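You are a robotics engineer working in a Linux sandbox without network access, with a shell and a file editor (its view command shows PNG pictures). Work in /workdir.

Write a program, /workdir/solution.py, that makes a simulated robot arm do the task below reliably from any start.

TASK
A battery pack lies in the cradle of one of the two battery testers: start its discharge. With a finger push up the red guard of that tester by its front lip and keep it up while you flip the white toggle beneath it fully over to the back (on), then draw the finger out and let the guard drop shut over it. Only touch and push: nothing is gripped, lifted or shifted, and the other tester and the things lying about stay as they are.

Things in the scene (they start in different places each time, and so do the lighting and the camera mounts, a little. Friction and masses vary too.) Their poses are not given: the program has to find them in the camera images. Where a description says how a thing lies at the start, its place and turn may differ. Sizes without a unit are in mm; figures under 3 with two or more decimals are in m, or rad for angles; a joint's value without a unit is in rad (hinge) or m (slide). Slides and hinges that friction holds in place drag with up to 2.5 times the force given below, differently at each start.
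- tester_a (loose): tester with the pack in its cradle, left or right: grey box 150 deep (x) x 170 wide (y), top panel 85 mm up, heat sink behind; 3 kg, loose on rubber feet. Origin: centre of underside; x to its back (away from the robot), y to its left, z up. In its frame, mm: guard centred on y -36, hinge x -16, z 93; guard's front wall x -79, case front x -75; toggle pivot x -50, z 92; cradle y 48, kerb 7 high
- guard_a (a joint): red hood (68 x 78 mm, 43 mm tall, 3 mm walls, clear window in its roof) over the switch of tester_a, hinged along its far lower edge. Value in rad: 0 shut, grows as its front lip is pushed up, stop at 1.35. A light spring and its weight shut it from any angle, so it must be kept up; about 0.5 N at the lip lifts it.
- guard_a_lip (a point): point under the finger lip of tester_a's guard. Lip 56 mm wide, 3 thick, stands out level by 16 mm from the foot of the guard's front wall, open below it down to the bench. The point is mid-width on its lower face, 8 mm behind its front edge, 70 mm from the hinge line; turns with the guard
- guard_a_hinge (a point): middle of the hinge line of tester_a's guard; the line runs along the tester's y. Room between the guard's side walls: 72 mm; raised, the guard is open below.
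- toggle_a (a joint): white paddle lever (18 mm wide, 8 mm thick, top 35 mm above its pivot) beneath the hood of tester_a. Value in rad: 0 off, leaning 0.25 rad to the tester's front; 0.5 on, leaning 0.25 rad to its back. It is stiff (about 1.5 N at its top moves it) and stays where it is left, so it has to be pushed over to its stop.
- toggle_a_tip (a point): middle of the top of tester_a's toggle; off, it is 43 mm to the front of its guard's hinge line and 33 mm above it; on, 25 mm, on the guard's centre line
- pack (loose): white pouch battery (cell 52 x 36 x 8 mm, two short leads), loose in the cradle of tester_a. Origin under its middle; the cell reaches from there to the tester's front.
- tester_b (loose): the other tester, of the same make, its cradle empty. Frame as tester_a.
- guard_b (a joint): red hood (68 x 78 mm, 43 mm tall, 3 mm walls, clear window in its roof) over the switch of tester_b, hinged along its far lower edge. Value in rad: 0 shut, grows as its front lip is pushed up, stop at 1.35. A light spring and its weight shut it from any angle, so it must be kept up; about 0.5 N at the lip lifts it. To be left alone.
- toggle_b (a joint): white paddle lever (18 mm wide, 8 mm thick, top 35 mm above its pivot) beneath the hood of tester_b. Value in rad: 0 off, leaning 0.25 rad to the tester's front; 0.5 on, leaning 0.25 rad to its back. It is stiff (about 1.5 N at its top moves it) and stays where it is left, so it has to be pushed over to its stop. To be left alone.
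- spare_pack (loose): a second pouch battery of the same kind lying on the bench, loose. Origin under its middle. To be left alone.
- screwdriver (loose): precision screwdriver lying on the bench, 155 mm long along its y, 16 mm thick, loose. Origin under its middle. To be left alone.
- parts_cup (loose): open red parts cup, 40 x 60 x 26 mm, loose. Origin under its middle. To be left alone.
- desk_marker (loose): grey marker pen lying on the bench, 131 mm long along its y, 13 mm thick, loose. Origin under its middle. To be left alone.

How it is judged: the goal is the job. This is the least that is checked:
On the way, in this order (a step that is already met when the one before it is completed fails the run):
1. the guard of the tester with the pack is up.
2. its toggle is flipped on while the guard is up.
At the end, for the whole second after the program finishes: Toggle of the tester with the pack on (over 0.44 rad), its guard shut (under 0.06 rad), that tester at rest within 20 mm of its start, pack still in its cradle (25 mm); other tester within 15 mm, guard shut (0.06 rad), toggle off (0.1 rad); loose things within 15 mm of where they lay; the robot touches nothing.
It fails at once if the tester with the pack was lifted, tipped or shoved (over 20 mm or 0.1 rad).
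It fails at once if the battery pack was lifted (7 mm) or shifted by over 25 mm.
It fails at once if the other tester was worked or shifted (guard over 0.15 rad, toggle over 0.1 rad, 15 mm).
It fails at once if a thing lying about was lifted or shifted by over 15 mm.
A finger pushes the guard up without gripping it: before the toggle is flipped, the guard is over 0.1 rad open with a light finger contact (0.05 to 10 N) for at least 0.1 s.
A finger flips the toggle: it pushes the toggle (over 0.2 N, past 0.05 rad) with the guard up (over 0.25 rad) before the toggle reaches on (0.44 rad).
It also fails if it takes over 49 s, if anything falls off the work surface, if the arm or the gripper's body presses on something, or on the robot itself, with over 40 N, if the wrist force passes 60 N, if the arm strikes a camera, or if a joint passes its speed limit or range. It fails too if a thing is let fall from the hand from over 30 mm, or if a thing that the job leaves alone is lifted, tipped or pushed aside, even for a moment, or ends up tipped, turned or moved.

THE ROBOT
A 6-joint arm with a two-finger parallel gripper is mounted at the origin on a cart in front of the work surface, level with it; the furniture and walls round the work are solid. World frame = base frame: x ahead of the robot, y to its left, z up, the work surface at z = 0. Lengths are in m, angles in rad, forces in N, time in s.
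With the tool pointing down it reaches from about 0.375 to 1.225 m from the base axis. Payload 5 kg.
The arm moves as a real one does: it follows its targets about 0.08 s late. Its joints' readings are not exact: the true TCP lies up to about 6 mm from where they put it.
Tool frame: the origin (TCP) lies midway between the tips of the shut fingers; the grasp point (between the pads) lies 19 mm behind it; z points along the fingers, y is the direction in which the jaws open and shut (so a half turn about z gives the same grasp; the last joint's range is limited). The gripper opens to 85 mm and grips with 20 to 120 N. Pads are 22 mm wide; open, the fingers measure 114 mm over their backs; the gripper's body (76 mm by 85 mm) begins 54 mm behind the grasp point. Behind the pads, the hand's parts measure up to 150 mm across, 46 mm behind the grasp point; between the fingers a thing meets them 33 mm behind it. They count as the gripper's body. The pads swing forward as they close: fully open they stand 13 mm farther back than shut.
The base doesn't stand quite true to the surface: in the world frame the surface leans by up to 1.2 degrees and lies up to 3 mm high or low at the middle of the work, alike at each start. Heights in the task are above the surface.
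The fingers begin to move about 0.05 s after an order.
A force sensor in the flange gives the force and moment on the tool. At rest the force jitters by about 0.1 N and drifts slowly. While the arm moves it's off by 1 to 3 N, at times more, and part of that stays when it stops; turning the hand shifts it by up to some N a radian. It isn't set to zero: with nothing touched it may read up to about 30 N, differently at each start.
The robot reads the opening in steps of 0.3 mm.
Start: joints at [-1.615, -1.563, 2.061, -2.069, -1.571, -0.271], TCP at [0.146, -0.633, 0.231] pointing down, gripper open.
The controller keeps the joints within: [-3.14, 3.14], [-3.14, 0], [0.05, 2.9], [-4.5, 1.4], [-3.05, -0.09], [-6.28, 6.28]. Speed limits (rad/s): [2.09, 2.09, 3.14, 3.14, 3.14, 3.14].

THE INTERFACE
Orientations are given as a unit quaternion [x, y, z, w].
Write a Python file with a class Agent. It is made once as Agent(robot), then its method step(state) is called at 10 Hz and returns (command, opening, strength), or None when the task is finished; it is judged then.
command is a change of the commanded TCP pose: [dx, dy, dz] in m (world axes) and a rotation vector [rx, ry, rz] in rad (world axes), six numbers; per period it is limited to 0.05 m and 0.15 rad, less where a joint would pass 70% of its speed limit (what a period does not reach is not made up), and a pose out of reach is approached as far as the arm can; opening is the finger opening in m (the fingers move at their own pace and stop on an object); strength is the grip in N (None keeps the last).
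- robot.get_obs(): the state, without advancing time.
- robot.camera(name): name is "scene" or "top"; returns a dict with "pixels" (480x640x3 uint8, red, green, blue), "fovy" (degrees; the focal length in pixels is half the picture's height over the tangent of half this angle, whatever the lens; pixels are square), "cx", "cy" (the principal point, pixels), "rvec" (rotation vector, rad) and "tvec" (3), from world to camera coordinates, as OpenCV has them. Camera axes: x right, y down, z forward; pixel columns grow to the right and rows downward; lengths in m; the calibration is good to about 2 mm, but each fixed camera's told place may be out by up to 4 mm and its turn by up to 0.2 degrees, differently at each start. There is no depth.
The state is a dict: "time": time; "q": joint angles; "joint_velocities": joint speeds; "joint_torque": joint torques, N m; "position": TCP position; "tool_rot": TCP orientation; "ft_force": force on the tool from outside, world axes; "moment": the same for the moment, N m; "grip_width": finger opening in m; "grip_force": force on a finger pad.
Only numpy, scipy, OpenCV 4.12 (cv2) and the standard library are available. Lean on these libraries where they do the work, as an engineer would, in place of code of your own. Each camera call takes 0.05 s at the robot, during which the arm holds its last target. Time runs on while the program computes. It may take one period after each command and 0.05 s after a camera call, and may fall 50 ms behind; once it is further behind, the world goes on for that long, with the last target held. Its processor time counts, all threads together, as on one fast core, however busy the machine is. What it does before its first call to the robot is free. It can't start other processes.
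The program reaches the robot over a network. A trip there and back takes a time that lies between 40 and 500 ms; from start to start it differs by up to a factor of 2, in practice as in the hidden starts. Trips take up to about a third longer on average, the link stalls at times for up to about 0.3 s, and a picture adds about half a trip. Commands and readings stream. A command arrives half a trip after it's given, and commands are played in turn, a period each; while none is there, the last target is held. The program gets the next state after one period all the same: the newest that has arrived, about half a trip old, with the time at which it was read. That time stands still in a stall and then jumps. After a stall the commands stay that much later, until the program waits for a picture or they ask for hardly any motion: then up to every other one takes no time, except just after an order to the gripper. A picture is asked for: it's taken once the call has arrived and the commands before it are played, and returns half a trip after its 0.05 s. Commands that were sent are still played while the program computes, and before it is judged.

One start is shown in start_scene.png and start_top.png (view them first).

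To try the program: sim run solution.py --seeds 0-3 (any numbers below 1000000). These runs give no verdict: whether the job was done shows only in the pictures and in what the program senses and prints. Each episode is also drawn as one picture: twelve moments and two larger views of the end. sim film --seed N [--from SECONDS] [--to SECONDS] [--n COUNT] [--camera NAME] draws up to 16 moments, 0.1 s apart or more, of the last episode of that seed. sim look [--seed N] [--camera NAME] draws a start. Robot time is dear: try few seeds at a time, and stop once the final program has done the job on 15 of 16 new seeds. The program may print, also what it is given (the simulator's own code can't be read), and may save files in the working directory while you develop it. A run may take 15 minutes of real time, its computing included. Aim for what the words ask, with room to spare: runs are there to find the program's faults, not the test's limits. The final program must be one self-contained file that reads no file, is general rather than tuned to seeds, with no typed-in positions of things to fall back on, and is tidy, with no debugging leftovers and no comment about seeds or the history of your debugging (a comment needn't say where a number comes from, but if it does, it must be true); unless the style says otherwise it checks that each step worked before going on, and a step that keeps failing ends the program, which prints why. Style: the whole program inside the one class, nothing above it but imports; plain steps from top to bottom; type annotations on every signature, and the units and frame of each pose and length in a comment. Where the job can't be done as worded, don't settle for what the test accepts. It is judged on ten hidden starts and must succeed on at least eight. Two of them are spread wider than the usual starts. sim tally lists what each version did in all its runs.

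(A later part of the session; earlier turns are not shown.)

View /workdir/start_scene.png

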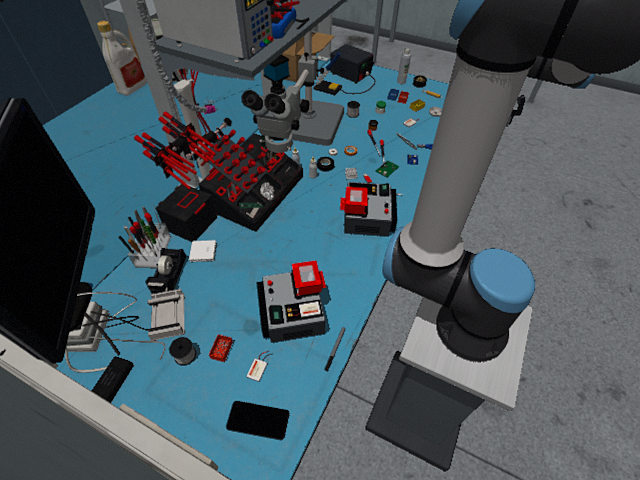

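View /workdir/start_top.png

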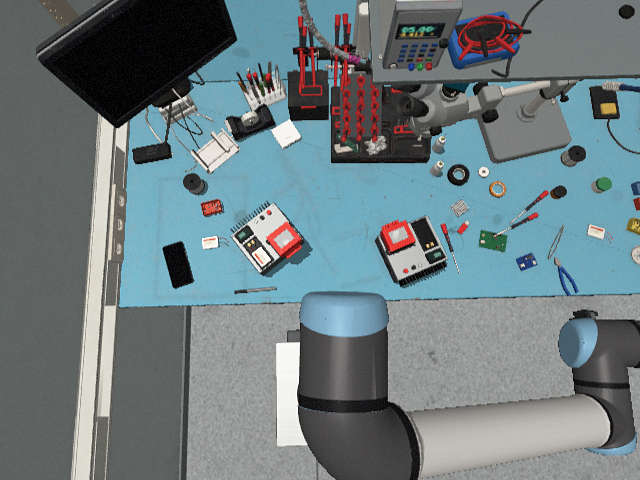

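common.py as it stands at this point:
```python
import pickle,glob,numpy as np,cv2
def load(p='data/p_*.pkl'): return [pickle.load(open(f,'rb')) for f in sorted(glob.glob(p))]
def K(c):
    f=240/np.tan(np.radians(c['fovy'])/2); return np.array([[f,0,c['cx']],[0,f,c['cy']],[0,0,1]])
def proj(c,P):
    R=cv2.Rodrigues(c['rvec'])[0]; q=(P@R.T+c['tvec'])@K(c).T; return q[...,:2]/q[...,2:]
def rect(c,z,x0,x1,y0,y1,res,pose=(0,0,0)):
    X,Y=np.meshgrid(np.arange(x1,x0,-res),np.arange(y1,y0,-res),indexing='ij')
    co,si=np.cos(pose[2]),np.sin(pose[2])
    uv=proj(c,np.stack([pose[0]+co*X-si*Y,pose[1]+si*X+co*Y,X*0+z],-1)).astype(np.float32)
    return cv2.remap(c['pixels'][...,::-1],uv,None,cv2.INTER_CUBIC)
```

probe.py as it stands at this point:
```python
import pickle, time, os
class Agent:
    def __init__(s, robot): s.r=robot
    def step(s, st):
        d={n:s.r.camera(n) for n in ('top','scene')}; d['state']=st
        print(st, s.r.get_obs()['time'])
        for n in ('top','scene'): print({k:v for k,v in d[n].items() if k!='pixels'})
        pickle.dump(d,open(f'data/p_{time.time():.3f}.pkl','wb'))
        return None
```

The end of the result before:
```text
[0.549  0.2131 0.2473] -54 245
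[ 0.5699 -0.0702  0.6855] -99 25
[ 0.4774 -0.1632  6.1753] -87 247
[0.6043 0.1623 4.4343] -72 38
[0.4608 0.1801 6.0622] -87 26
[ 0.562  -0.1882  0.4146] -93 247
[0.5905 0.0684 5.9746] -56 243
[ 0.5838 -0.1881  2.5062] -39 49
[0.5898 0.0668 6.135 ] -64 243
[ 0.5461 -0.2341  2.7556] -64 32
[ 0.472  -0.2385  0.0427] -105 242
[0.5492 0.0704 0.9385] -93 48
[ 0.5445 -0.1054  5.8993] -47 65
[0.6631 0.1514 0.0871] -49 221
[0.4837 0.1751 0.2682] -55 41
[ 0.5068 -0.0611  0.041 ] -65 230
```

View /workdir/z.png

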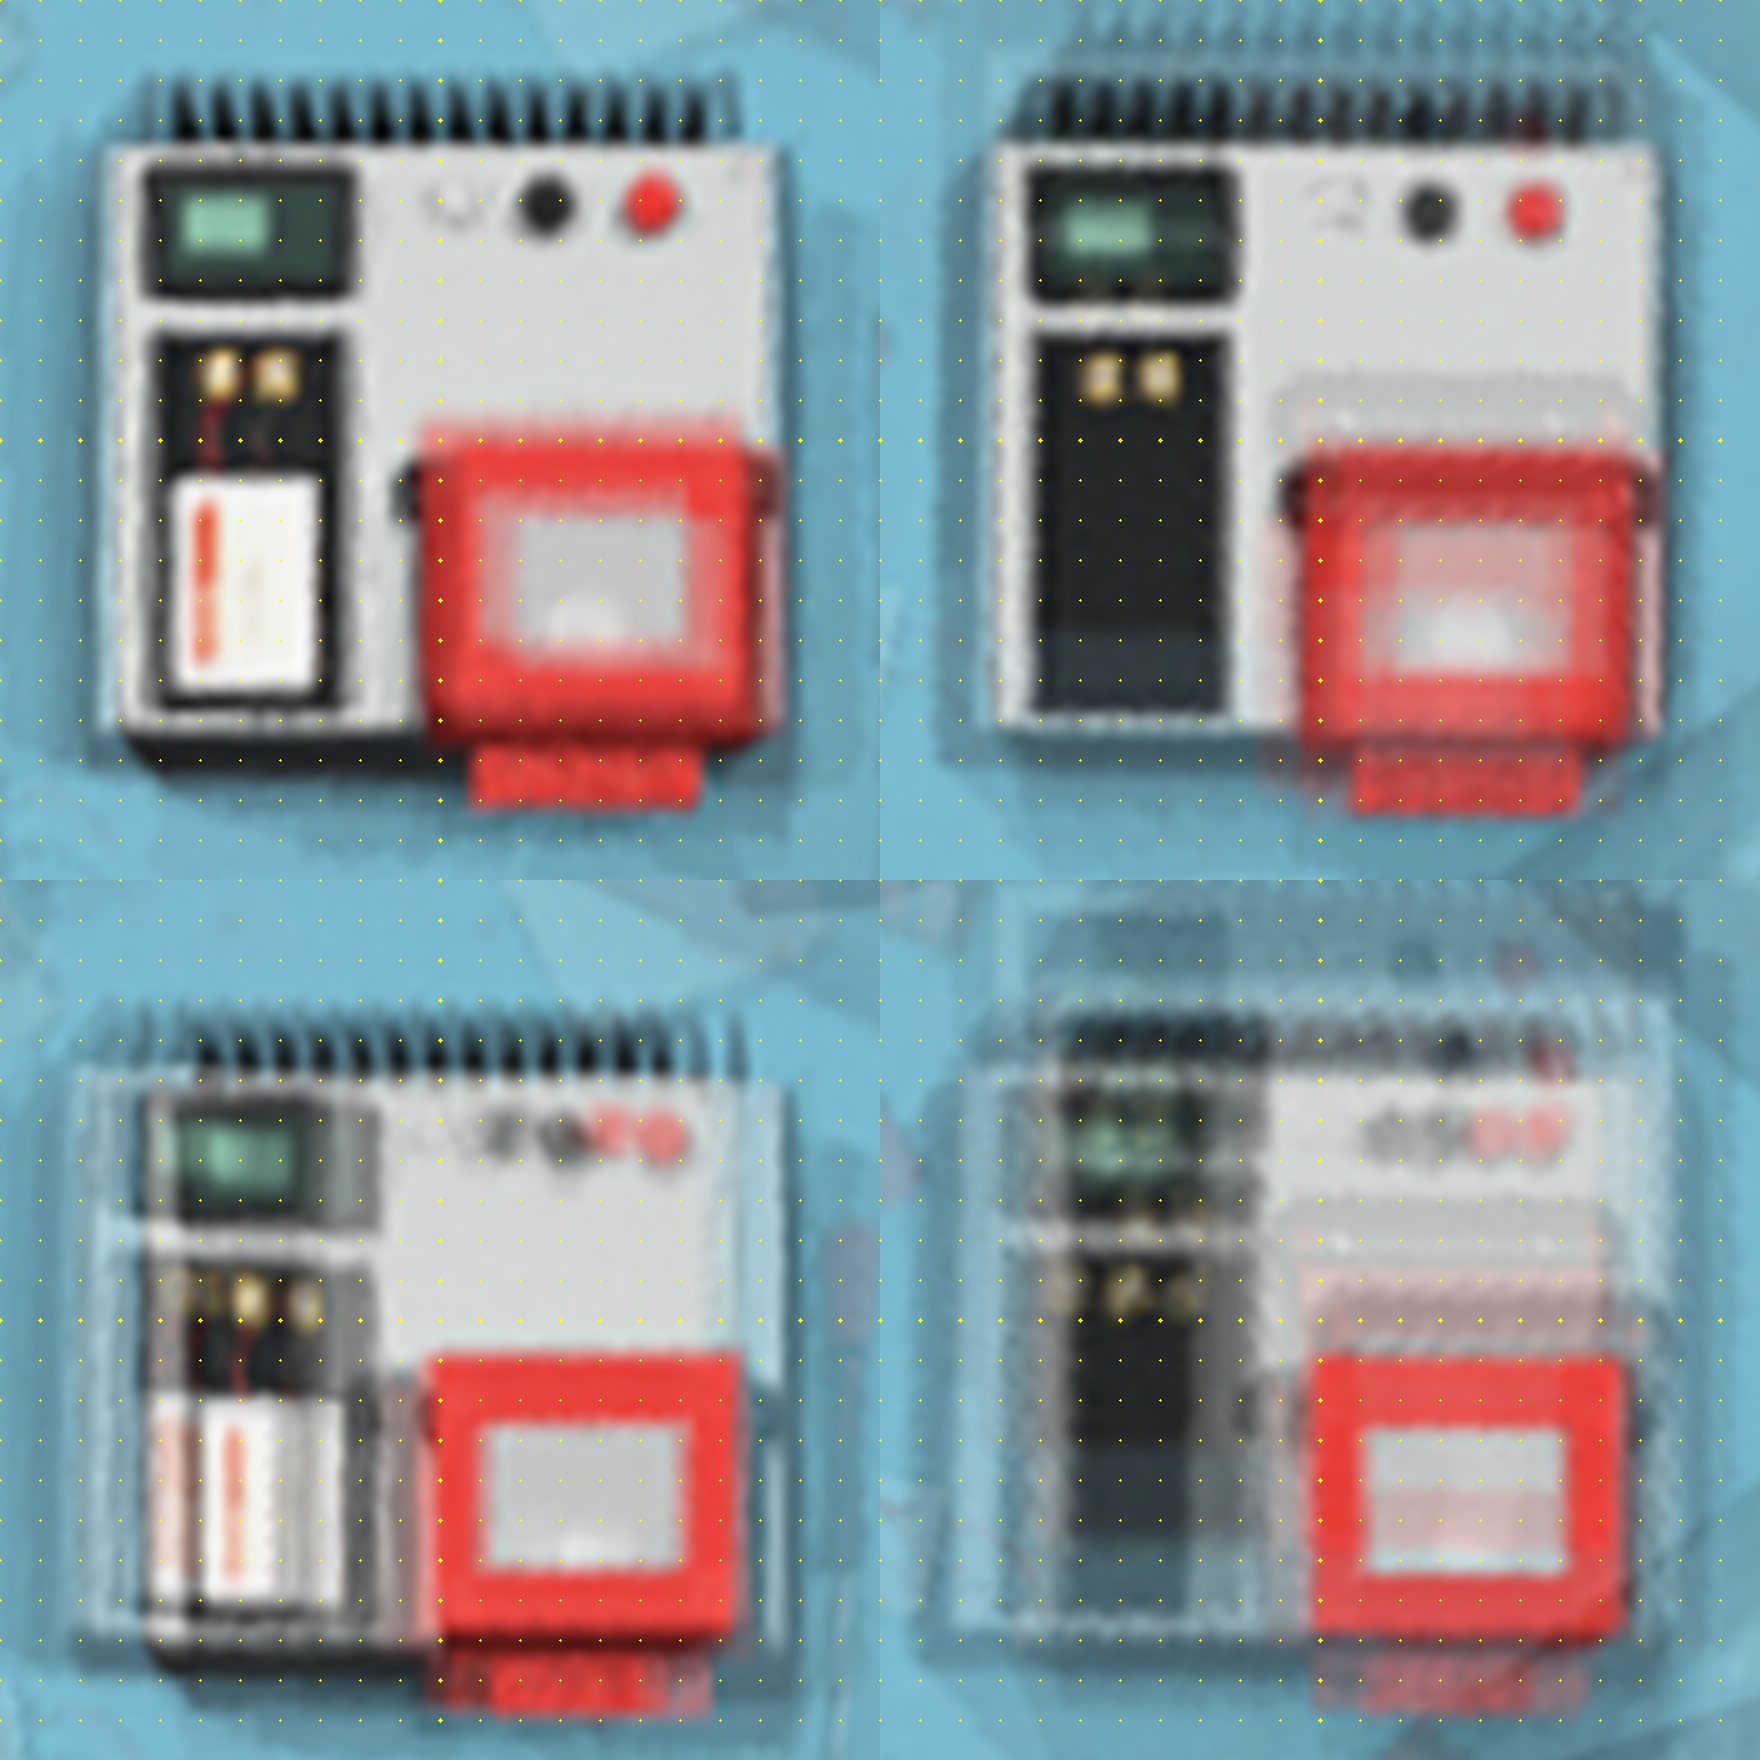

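```bash
cd /workdir; cat > devbase.py <<'E'
import pickle, time, numpy as np
from scipy.spatial.transform import Rotation as Rot
def frame(z,y):
    z=np.array(z,float);z/=np.linalg.norm(z);x=np.cross(y,z);x/=np.linalg.norm(x);return Rot.from_matrix(np.c_[x,np.cross(z,x),z])
class Agent:
    def __init__(s, robot): s.r=robot; s.g=None; s.log=[]; s.pics=[]; s.op=0.0
    def step(s, st):
        s.st=st
        if s.g is None: s.p=np.array(st['position']); s.R=Rot.from_quat(st['tool_rot']); s.g=s.run()
        s.log.append(dict(st,cmd=s.p.copy()))
        c=next(s.g,None)
        if c is None:
            pickle.dump((s.log,s.pics),open(f'data/{s.name}_{time.time():.3f}.pkl','wb')); return None
        return c,s.op,20.
    def move(s,p,R=None,v=.25,w=.8):
        R=s.R if R is None else R
        d=np.array(p)-s.p; r=(R*s.R.inv()).as_rotvec()
        n=int(np.ceil(15*max(np.linalg.norm(d)/v,np.linalg.norm(r)/w)))+1
        for k in np.diff((1-np.cos(np.linspace(0,np.pi,n+1)))/2):
            s.p=s.p+d*k; yield np.r_[d,r]*k
        s.R=R
    def lin(s,d,v):
        n=int(np.ceil(10*np.linalg.norm(d)/v))
        for k in range(n): s.p=s.p+np.array(d)/n; yield np.r_[d,0,0,0]/n
    def wait(s,n):
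        for _ in range(n): yield np.zeros(6)
    def snap(s):
        yield from s.wait(4)
        d={n:s.r.camera(n) for n in ('top','scene')}; d['state']=s.r.get_obs(); s.pics.append(d)
        print(round(d['state']['time'],2),((d['state']['position']-s.p)*1e3).round(2),d['state']['q'].round(2),d['state']['grip_width'])
E
cat devbase.py > e1.py; cat >> e1.py <<'E'
    name='e1'
    def run(s):
        yield from s.move([.25,-.5,.6],frame([.3,-.4,-1],[1,0,0])*Rot.from_rotvec([0,0,np.pi]) )
        R=frame([.8,-.6,0],[-.6,-.8,0])
        yield from s.move([.47,-.22,1.05],R)
        yield from s.snap()
        for a in (.785,1.57):
            yield from s.move(s.p,R*Rot.from_rotvec([0,0,a])); yield from s.snap()
        R=frame([.5,0,-.866],[0,-1,0])
        yield from s.move([.48,-.22,.5],R)
        yield from s.move([.44,-.2,.2],R); yield from s.snap()
        yield from s.wait(10)
        for v in (.003,.008,.02):
            yield from s.lin([v*1.5,0,0],v); yield from s.wait(8); yield from s.lin([-v*1.5,0,0],v); yield from s.wait(8)
E
sim run e1.py --seeds 0
```

```text
seed 0: ran (35.08 s)
  peaks (forces smoothed over 0.04 s; joint_speed as a share of its limit): {'wrist_N': 0.64, 'joint_speed': 0.51}
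  printed:
    6.94 [ 0.   -0.01  0.01] [-0.99 -2.17  1.73 -2.7  -1.22  0.  ] -0.0
    9.32 [ 0. -0.  0.] [-0.99 -2.17  1.73 -2.7  -1.22  0.79] 0.0
    11.69 [ 0. -0.  0.] [-0.99 -2.17  1.73 -2.7  -1.22  1.57] 0.0
    18.68 [ 0. -0.  0.] [-1.11 -2.07  2.62 -2.38 -1.11 -1.05] 0.0
seed 0 drawn, picture: /workdir/pics/film_9_0.png
1 run
```

```bash
cd /workdir; cat > v1.py <<'E'
from common import *
from scipy.spatial.transform import Rotation as Rot
log,pics=load('data/e1_*')[-1]
T=[]
for d,ax in ((pics[0],1),(pics[2],0)):
    c=d['top'];R=Rot.from_quat(d['state']['tool_rot']).as_matrix();p=d['state']['position']
    A,B=np.meshgrid(np.arange(-.08,.08,.0002),np.arange(.02,-.14,-.0002))
    P=p+A[...,None]*R[:,ax]+B[...,None]*R[:,2]
    im=cv2.remap(c['pixels'][...,::-1],proj(c,P).astype(np.float32),None,cv2.INTER_CUBIC)
    im=(255*(im/255)**.55).astype(np.uint8)
    for i in range(0,800,50):
        for j in range(0,800,50): cv2.circle(im,(i,j),2 if i==400 or j==100 else 1,(0,255,255),-1)
    T.append(im[:800,:800])
a=cv2.hconcat(T);b=cv2.resize(cv2.hconcat([pics[3][n]['pixels'][...,::-1] for n in('top','scene')]),(1600,600))
cv2.imwrite('z.png',cv2.vconcat([a,b]))
for l in log[175:]: print(round(l['time'],2),(l['cmd'][0]*1e3).round(1),(l['position'][0]*1e3).round(1),(l['ft_force']-log[175]['ft_force']).round(2))
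E
python3 v1.py
```

View /workdir/z.png

View /workdir/pics/film_9_0.png

```text
18.98 440.0 440.0 [0. 0. 0.]
19.07 440.0 440.0 [ 0.25 -0.11  0.07]
19.18 440.0 440.0 [0.17 0.24 0.06]
19.27 440.0 440.0 [0.11 0.13 0.1 ]
19.38 440.0 440.0 [0.08 0.16 0.  ]
19.48 440.0 440.0 [ 0.15  0.09 -0.16]
19.57 440.0 440.0 [0.27 0.18 0.03]
19.68 440.0 440.0 [ 0.19 -0.02 -0.04]
19.77 440.3 440.0 [0.07 0.09 0.06]
19.88 440.6 440.1 [-0.12 -0.04 -0.06]
19.98 440.8 440.4 [ 0.12 -0.09 -0.01]
20.07 441.1 440.7 [ 0.2   0.33 -0.02]
20.18 441.4 440.9 [0.28 0.2  0.29]
20.27 441.7 441.2 [ 0.07 -0.   -0.16]
20.38 442.0 441.5 [ 0.02  0.02 -0.14]
20.48 442.3 441.8 [ 0.1   0.1  -0.11]
20.57 442.5 442.1 [ 0.29  0.05 -0.22]
20.68 442.8 442.3 [ 0.29  0.13 -0.48]
20.77 443.1 442.6 [-0.08  0.05 -0.27]
20.88 443.4 442.9 [ 0.12 -0.06 -0.13]
20.98 443.7 443.2 [ 0.08  0.04 -0.48]
21.07 443.9 443.5 [ 0.1   0.14 -0.4 ]
21.18 444.2 443.8 [-0.27  0.08 -0.14]
21.27 444.5 444.0 [-0.1   0.4  -0.05]
21.38 444.5 444.3 [-0.34  0.24  0.12]
21.48 444.5 444.5 [-0.25  0.44 -0.09]
21.57 444.5 444.5 [-0.13  0.47 -0.18]
21.68 444.5 444.5 [-0.24  0.25 -0.36]
21.77 444.5 444.5 [-0.25  0.32 -0.26]
21.88 444.5 444.5 [-0.27  0.24 -0.53]
21.98 444.5 444.5 [-0.17  0.44 -0.05]
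22.07 444.5 444.5 [-0.3   0.41 -0.27]
22.18 444.2 444.5 [-0.39  0.43 -0.06]
22.27 443.9 444.4 [-0.37  0.41 -0.2 ]
22.38 443.7 444.1 [-0.02  0.69 -0.17]
22.48 443.4 443.8 [ 0.08  0.47 -0.25]
22.57 443.1 443.6 [-0.26  0.58 -0.14]
22.68 442.8 443.3 [-0.09  0.01 -0.41]
22.77 442.5 443.0 [ 0.01  0.22 -0.56]
22.88 442.3 442.7 [ 0.02  0.74 -0.35]
22.98 442.0 442.4 [-0.04  0.54 -0.38]
23.07 441.7 442.2 [ 0.05 -0.   -0.07]
23.18 441.4 441.9 [-0.22  0.28 -0.4 ]
23.27 441.1 441.6 [-0.11  0.41 -0.48]
23.38 440.8 441.3 [-0.04  0.46 -0.41]
23.48 440.6 441.0 [ 0.02  0.06 -0.38]
23.57 440.3 440.7 [ 0.14  0.29 -0.29]
23.68 440.0 440.5 [-0.4  -0.05 -0.26]
23.77 440.0 440.2 [ 0.04  0.22 -0.2 ]
23.88 440.0 440.0 [-0.    0.08  0.08]
23.98 440.0 440.0 [-0.11 -0.02 -0.49]
24.07 440.0 440.0 [ 0.14  0.17 -0.66]
24.18 440.0 440.0 [-0.05  0.2  -0.49]
24.27 440.0 440.0 [-0.    0.04 -0.55]
24.38 440.0 440.0 [-0.07  0.09 -0.59]
24.48 440.0 440.0 [-0.09  0.07 -0.5 ]
24.57 440.8 440.0 [ 0.05  0.03 -0.59]
24.68 441.6 440.3 [-0.13  0.15 -0.28]
24.77 442.4 441.1 [-0.7   0.19 -0.37]
24.88 443.2 441.9 [-0.55  0.37 -0.42]
24.98 444.0 442.7 [-0.4  -0.01 -0.53]
25.07 444.8 443.5 [-0.21  0.02 -0.58]
25.18 445.6 444.3 [-0.5  -0.08 -0.59]
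25.27 446.4 445.1 [-0.47 -0.04 -0.36]
25.38 447.2 445.9 [-0.51  0.12 -0.44]
25.48 448.0 446.7 [-0.13  0.3  -0.68]
25.57 448.8 447.5 [-0.25 -0.04 -0.4 ]
25.68 449.6 448.3 [-0.55  0.18 -0.22]
25.77 450.4 449.1 [-0.51  0.4   0.11]
25.88 451.2 449.9 [-0.6   0.24 -0.02]
25.98 452.0 450.7 [-0.8   0.11  0.1 ]
26.07 452.0 451.5 [-0.37  0.03  0.2 ]
26.18 452.0 452.0 [-0.29  0.11 -0.25]
26.27 452.0 452.0 [-0.52 -0.16 -0.14]
26.38 452.0 452.0 [-0.24  0.04 -0.11]
26.48 452.0 452.0 [-0.5  -0.11 -0.15]
26.57 452.0 452.0 [-0.33 -0.01 -0.14]
26.68 452.0 452.0 [-0.38 -0.01 -0.16]
26.77 452.0 452.0 [-0.45  0.12 -0.24]
26.88 451.2 452.0 [-0.4  -0.01 -0.06]
26.92 450.4 451.9 [-0.26  0.02 -0.25]
26.92 449.6 451.9 [-0.26  0.02 -0.25]
27.18 448.8 450.5 [-0.12  0.11 -0.3 ]
27.27 448.0 450.2 [ 0.32  0.12 -0.54]
27.38 447.2 449.5 [ 0.16  0.17 -0.68]
27.48 446.4 448.7 [-0.18  0.51 -0.24]
27.57 445.6 447.9 [ 0.02  0.48 -0.18]
27.68 444.8 447.1 [-0.15  0.45 -0.7 ]
27.77 444.0 446.3 [-0.16  0.22 -0.45]
27.88 443.2 445.5 [-0.26 -0.03 -0.35]
27.98 442.4 444.7 [-0.38  0.12 -0.61]
28.07 441.6 443.9 [-0.09  0.18  0.11]
28.17 440.8 443.1 [ 0.23  0.57 -0.37]
28.27 440.0 442.3 [-0.39  0.16 -0.6 ]
28.38 440.0 441.5 [ 0.37  0.18 -0.15]
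28.48 440.0 440.7 [-0.07 -0.19 -0.44]
28.57 440.0 440.1 [ 0.68  0.02 -0.42]
28.68 440.0 440.0 [ 0.39  0.13 -0.38]
28.77 440.0 440.0 [ 0.29  0.31 -0.58]
28.88 440.0 440.0 [ 0.36  0.17 -0.55]
28.98 440.0 440.0 [ 0.31  0.34 -0.56]
29.07 440.0 440.0 [ 0.49  0.05 -0.46]
29.18 442.0 440.0 [ 0.4   0.13 -0.39]
29.27 444.0 440.5 [ 0.01  0.08 -0.45]
29.38 446.0 442.4 [-0.43  0.01 -0.34]
29.48 448.0 444.3 [ 0.09  0.33 -0.8 ]
29.57 450.0 446.3 [-0.9   0.31 -0.7 ]
29.68 452.0 448.3 [-0.55  0.24 -0.96]
29.77 454.0 450.3 [-0.69  0.92 -0.26]
29.88 456.0 452.3 [-0.33  0.77 -0.72]
29.98 458.0 454.3 [-0.23  0.99 -0.62]
30.07 460.0 456.3 [-0.14 -0.03 -0.28]
30.15 462.0 457.8 [-0.73  0.09  0.02]
30.15 464.0 457.8 [-0.73  0.09  0.02]
30.38 466.0 461.8 [ 0.26  0.3  -0.74]
30.48 468.0 462.5 [-0.5   0.14 -0.69]
30.57 470.0 464.4 [-0.13 -0.61 -0.62]
30.68 470.0 466.3 [-0.61  0.01 -0.18]
30.77 470.0 468.2 [-0.94  0.63 -0.15]
30.88 470.0 469.8 [-0.22  0.15 -0.  ]
30.98 470.0 470.0 [-0.64 -0.04  0.05]
31.07 470.0 470.0 [-0.53 -0.01  0.01]
31.18 470.0 470.0 [-0.38  0.26 -0.06]
31.27 470.0 470.0 [-0.32  0.11 -0.15]
31.38 470.0 470.0 [-0.34  0.04 -0.12]
31.48 468.0 470.0 [-0.3   0.11  0.01]
31.57 466.0 469.4 [-0.34 -0.13  0.1 ]
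31.68 464.0 467.6 [ 0.14  0.23 -0.15]
31.77 462.0 465.7 [ 0.22  0.33 -0.22]
31.88 460.0 463.7 [ 0.04  0.37 -0.18]
31.98 458.0 461.7 [-0.11  0.11 -0.35]
32.08 456.0 459.7 [ 0.33  0.43 -0.11]
32.17 454.0 457.7 [-0.11  0.14  0.21]
32.27 452.0 455.7 [-0.    0.02 -0.8 ]
32.38 450.0 453.7 [-0.01  0.19 -0.17]
32.48 448.0 451.7 [0.09 0.53 0.15]
32.58 446.0 449.7 [ 0.08 -0.02 -0.19]
32.67 444.0 447.7 [ 0.05 -0.32 -0.15]
32.77 442.0 445.7 [0.21 0.12 0.56]
32.88 440.0 443.7 [-0.07 -0.27 -0.54]
32.98 440.0 441.7 [-0.16  0.13 -0.02]
33.08 440.0 440.2 [-0.04  0.34 -0.04]
33.17 440.0 440.0 [ 0.1   0.34 -0.11]
33.27 440.0 440.0 [ 0.24  0.33 -0.16]
33.38 440.0 440.0 [ 0.06  0.44 -0.05]
33.48 440.0 440.0 [ 0.1   0.3  -0.13]
33.58 440.0 440.0 [ 0.18  0.47 -0.1 ]
33.67 440.0 440.0 [ 0.13  0.3  -0.02]
```

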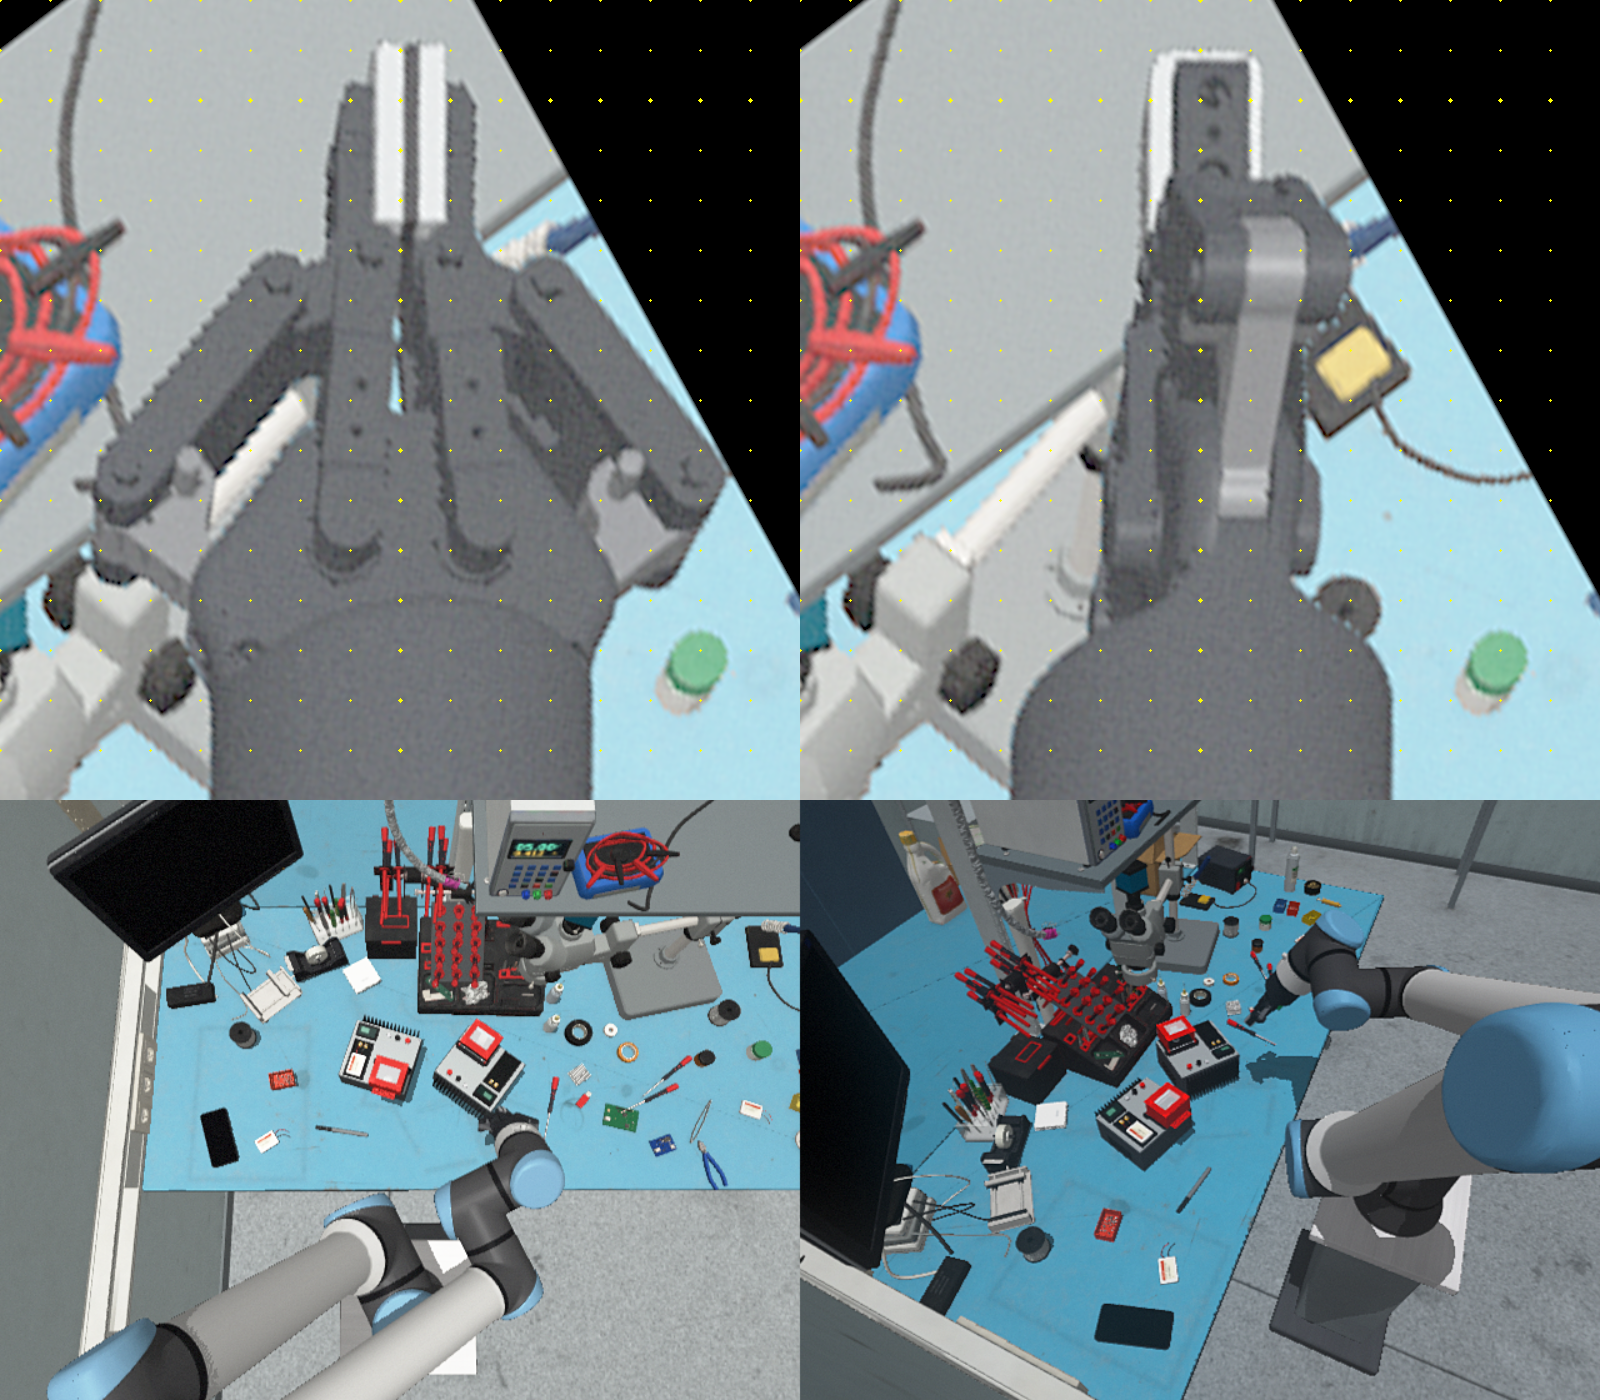

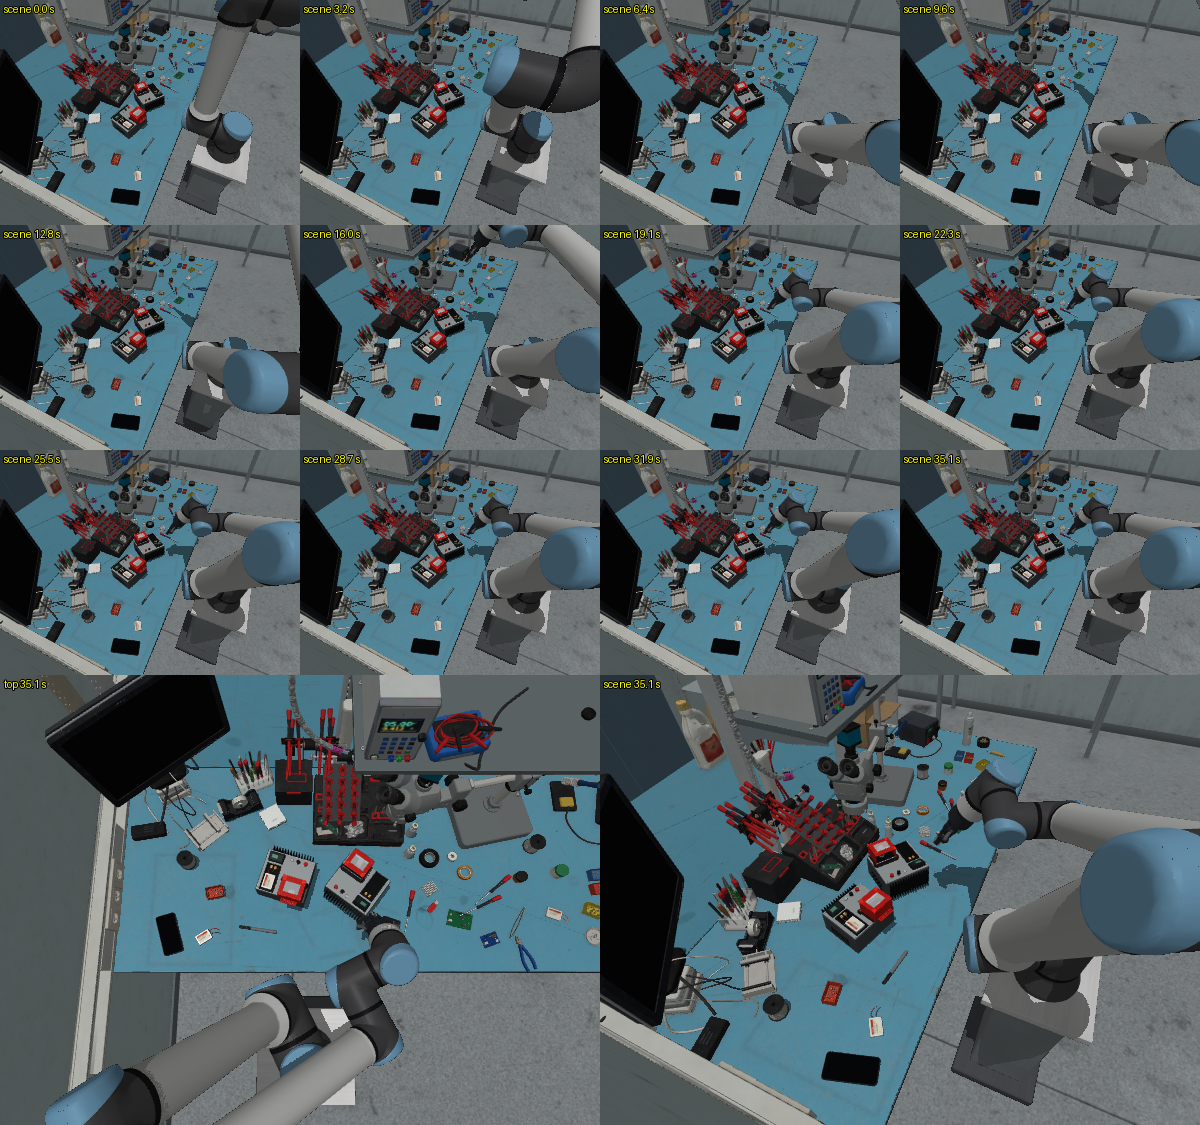

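```bash
cd /workdir; sed -i '/print(/d' probe.py; sim run probe.py --seeds 8-39 | tail -2; cat > v2.py <<'E'
from common import *
D=load()
T=[rect(d['top'],.085,.28,.8,-.42,.42,.0025) for d in D]
cv2.imwrite('z.png',cv2.vconcat([cv2.hconcat(T[i:i+5]) for i in range(0,40,5)]))
E
python3 v2.py; python3 lay.py | awk '$NF>150' ; python3 v2.py
```

View /workdir/z.png

```text
  peaks (forces smoothed over 0.04 s; joint_speed as a share of its limit): {'wrist_N': 0.03, 'joint_speed': 0.0}
32 run
[0.549  0.2131 0.2473] -54 245
[ 0.4774 -0.1632  6.1753] -87 247
[ 0.562  -0.1882  0.4146] -93 247
[0.5905 0.0684 5.9746] -56 243
[0.5898 0.0668 6.135 ] -64 243
[ 0.472  -0.2385  0.0427] -105 242
[0.6631 0.1514 0.0871] -49 221
[ 0.5068 -0.0611  0.041 ] -65 230
[0.5259 0.0482 6.0667] -51 239
[0.682  0.1768 6.0614] -55 245
[ 0.5267 -0.1769  0.1453] -105 246
[0.551  0.2172 0.4808] -51 245
[ 0.4754 -0.1835  6.0585] -77 247
[ 0.5055 -0.2489  0.0781] -91 245
[ 0.5431 -0.1154 -0.0341] -68 251
[0.5244 0.1266 5.7939] -84 240
[ 0.4959 -0.1177  0.385 ] -119 245
[ 0.5288 -0.1999  6.1719] -73 242
[0.6277 0.1175 5.9243] -60 229
[ 0.5505 -0.0768  0.2119] -68 243
[ 0.4888 -0.169   6.1502] -73 216
[0.6079 0.1171 5.8201] -66 238
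[ 0.471  -0.2185  6.2134] -117 247
[0.6453 0.1283 6.2161] -57 232
[ 0.5061 -0.2593  0.0952] -100 227
[0.6084 0.1131 6.1478] -45 246
[ 0.6324  0.1626 -0.077 ] -54 238
[ 0.526  -0.2473  5.6642] -53 238
[0.5566 0.0836 5.9281] -79 244
[0.5532 0.2469 6.1261] -69 243
[0.4669 0.2391 0.0387] -62 229
[ 0.5225 -0.2584  5.9714] -99 248
[ 0.5692 -0.1847  6.3179] -83 224
[ 0.5879 -0.1472  0.1385] -81 240
[0.5125 0.1115 0.0508] -54 241
[ 0.4928 -0.1451  6.3582] -81 241
[0.5619 0.2254 0.1469] -56 240
[ 0.5074 -0.2801  0.0953] -91 237
[0.648  0.1073 0.3826] -44 229
[ 0.571  -0.0933  6.0711] -52 247
```

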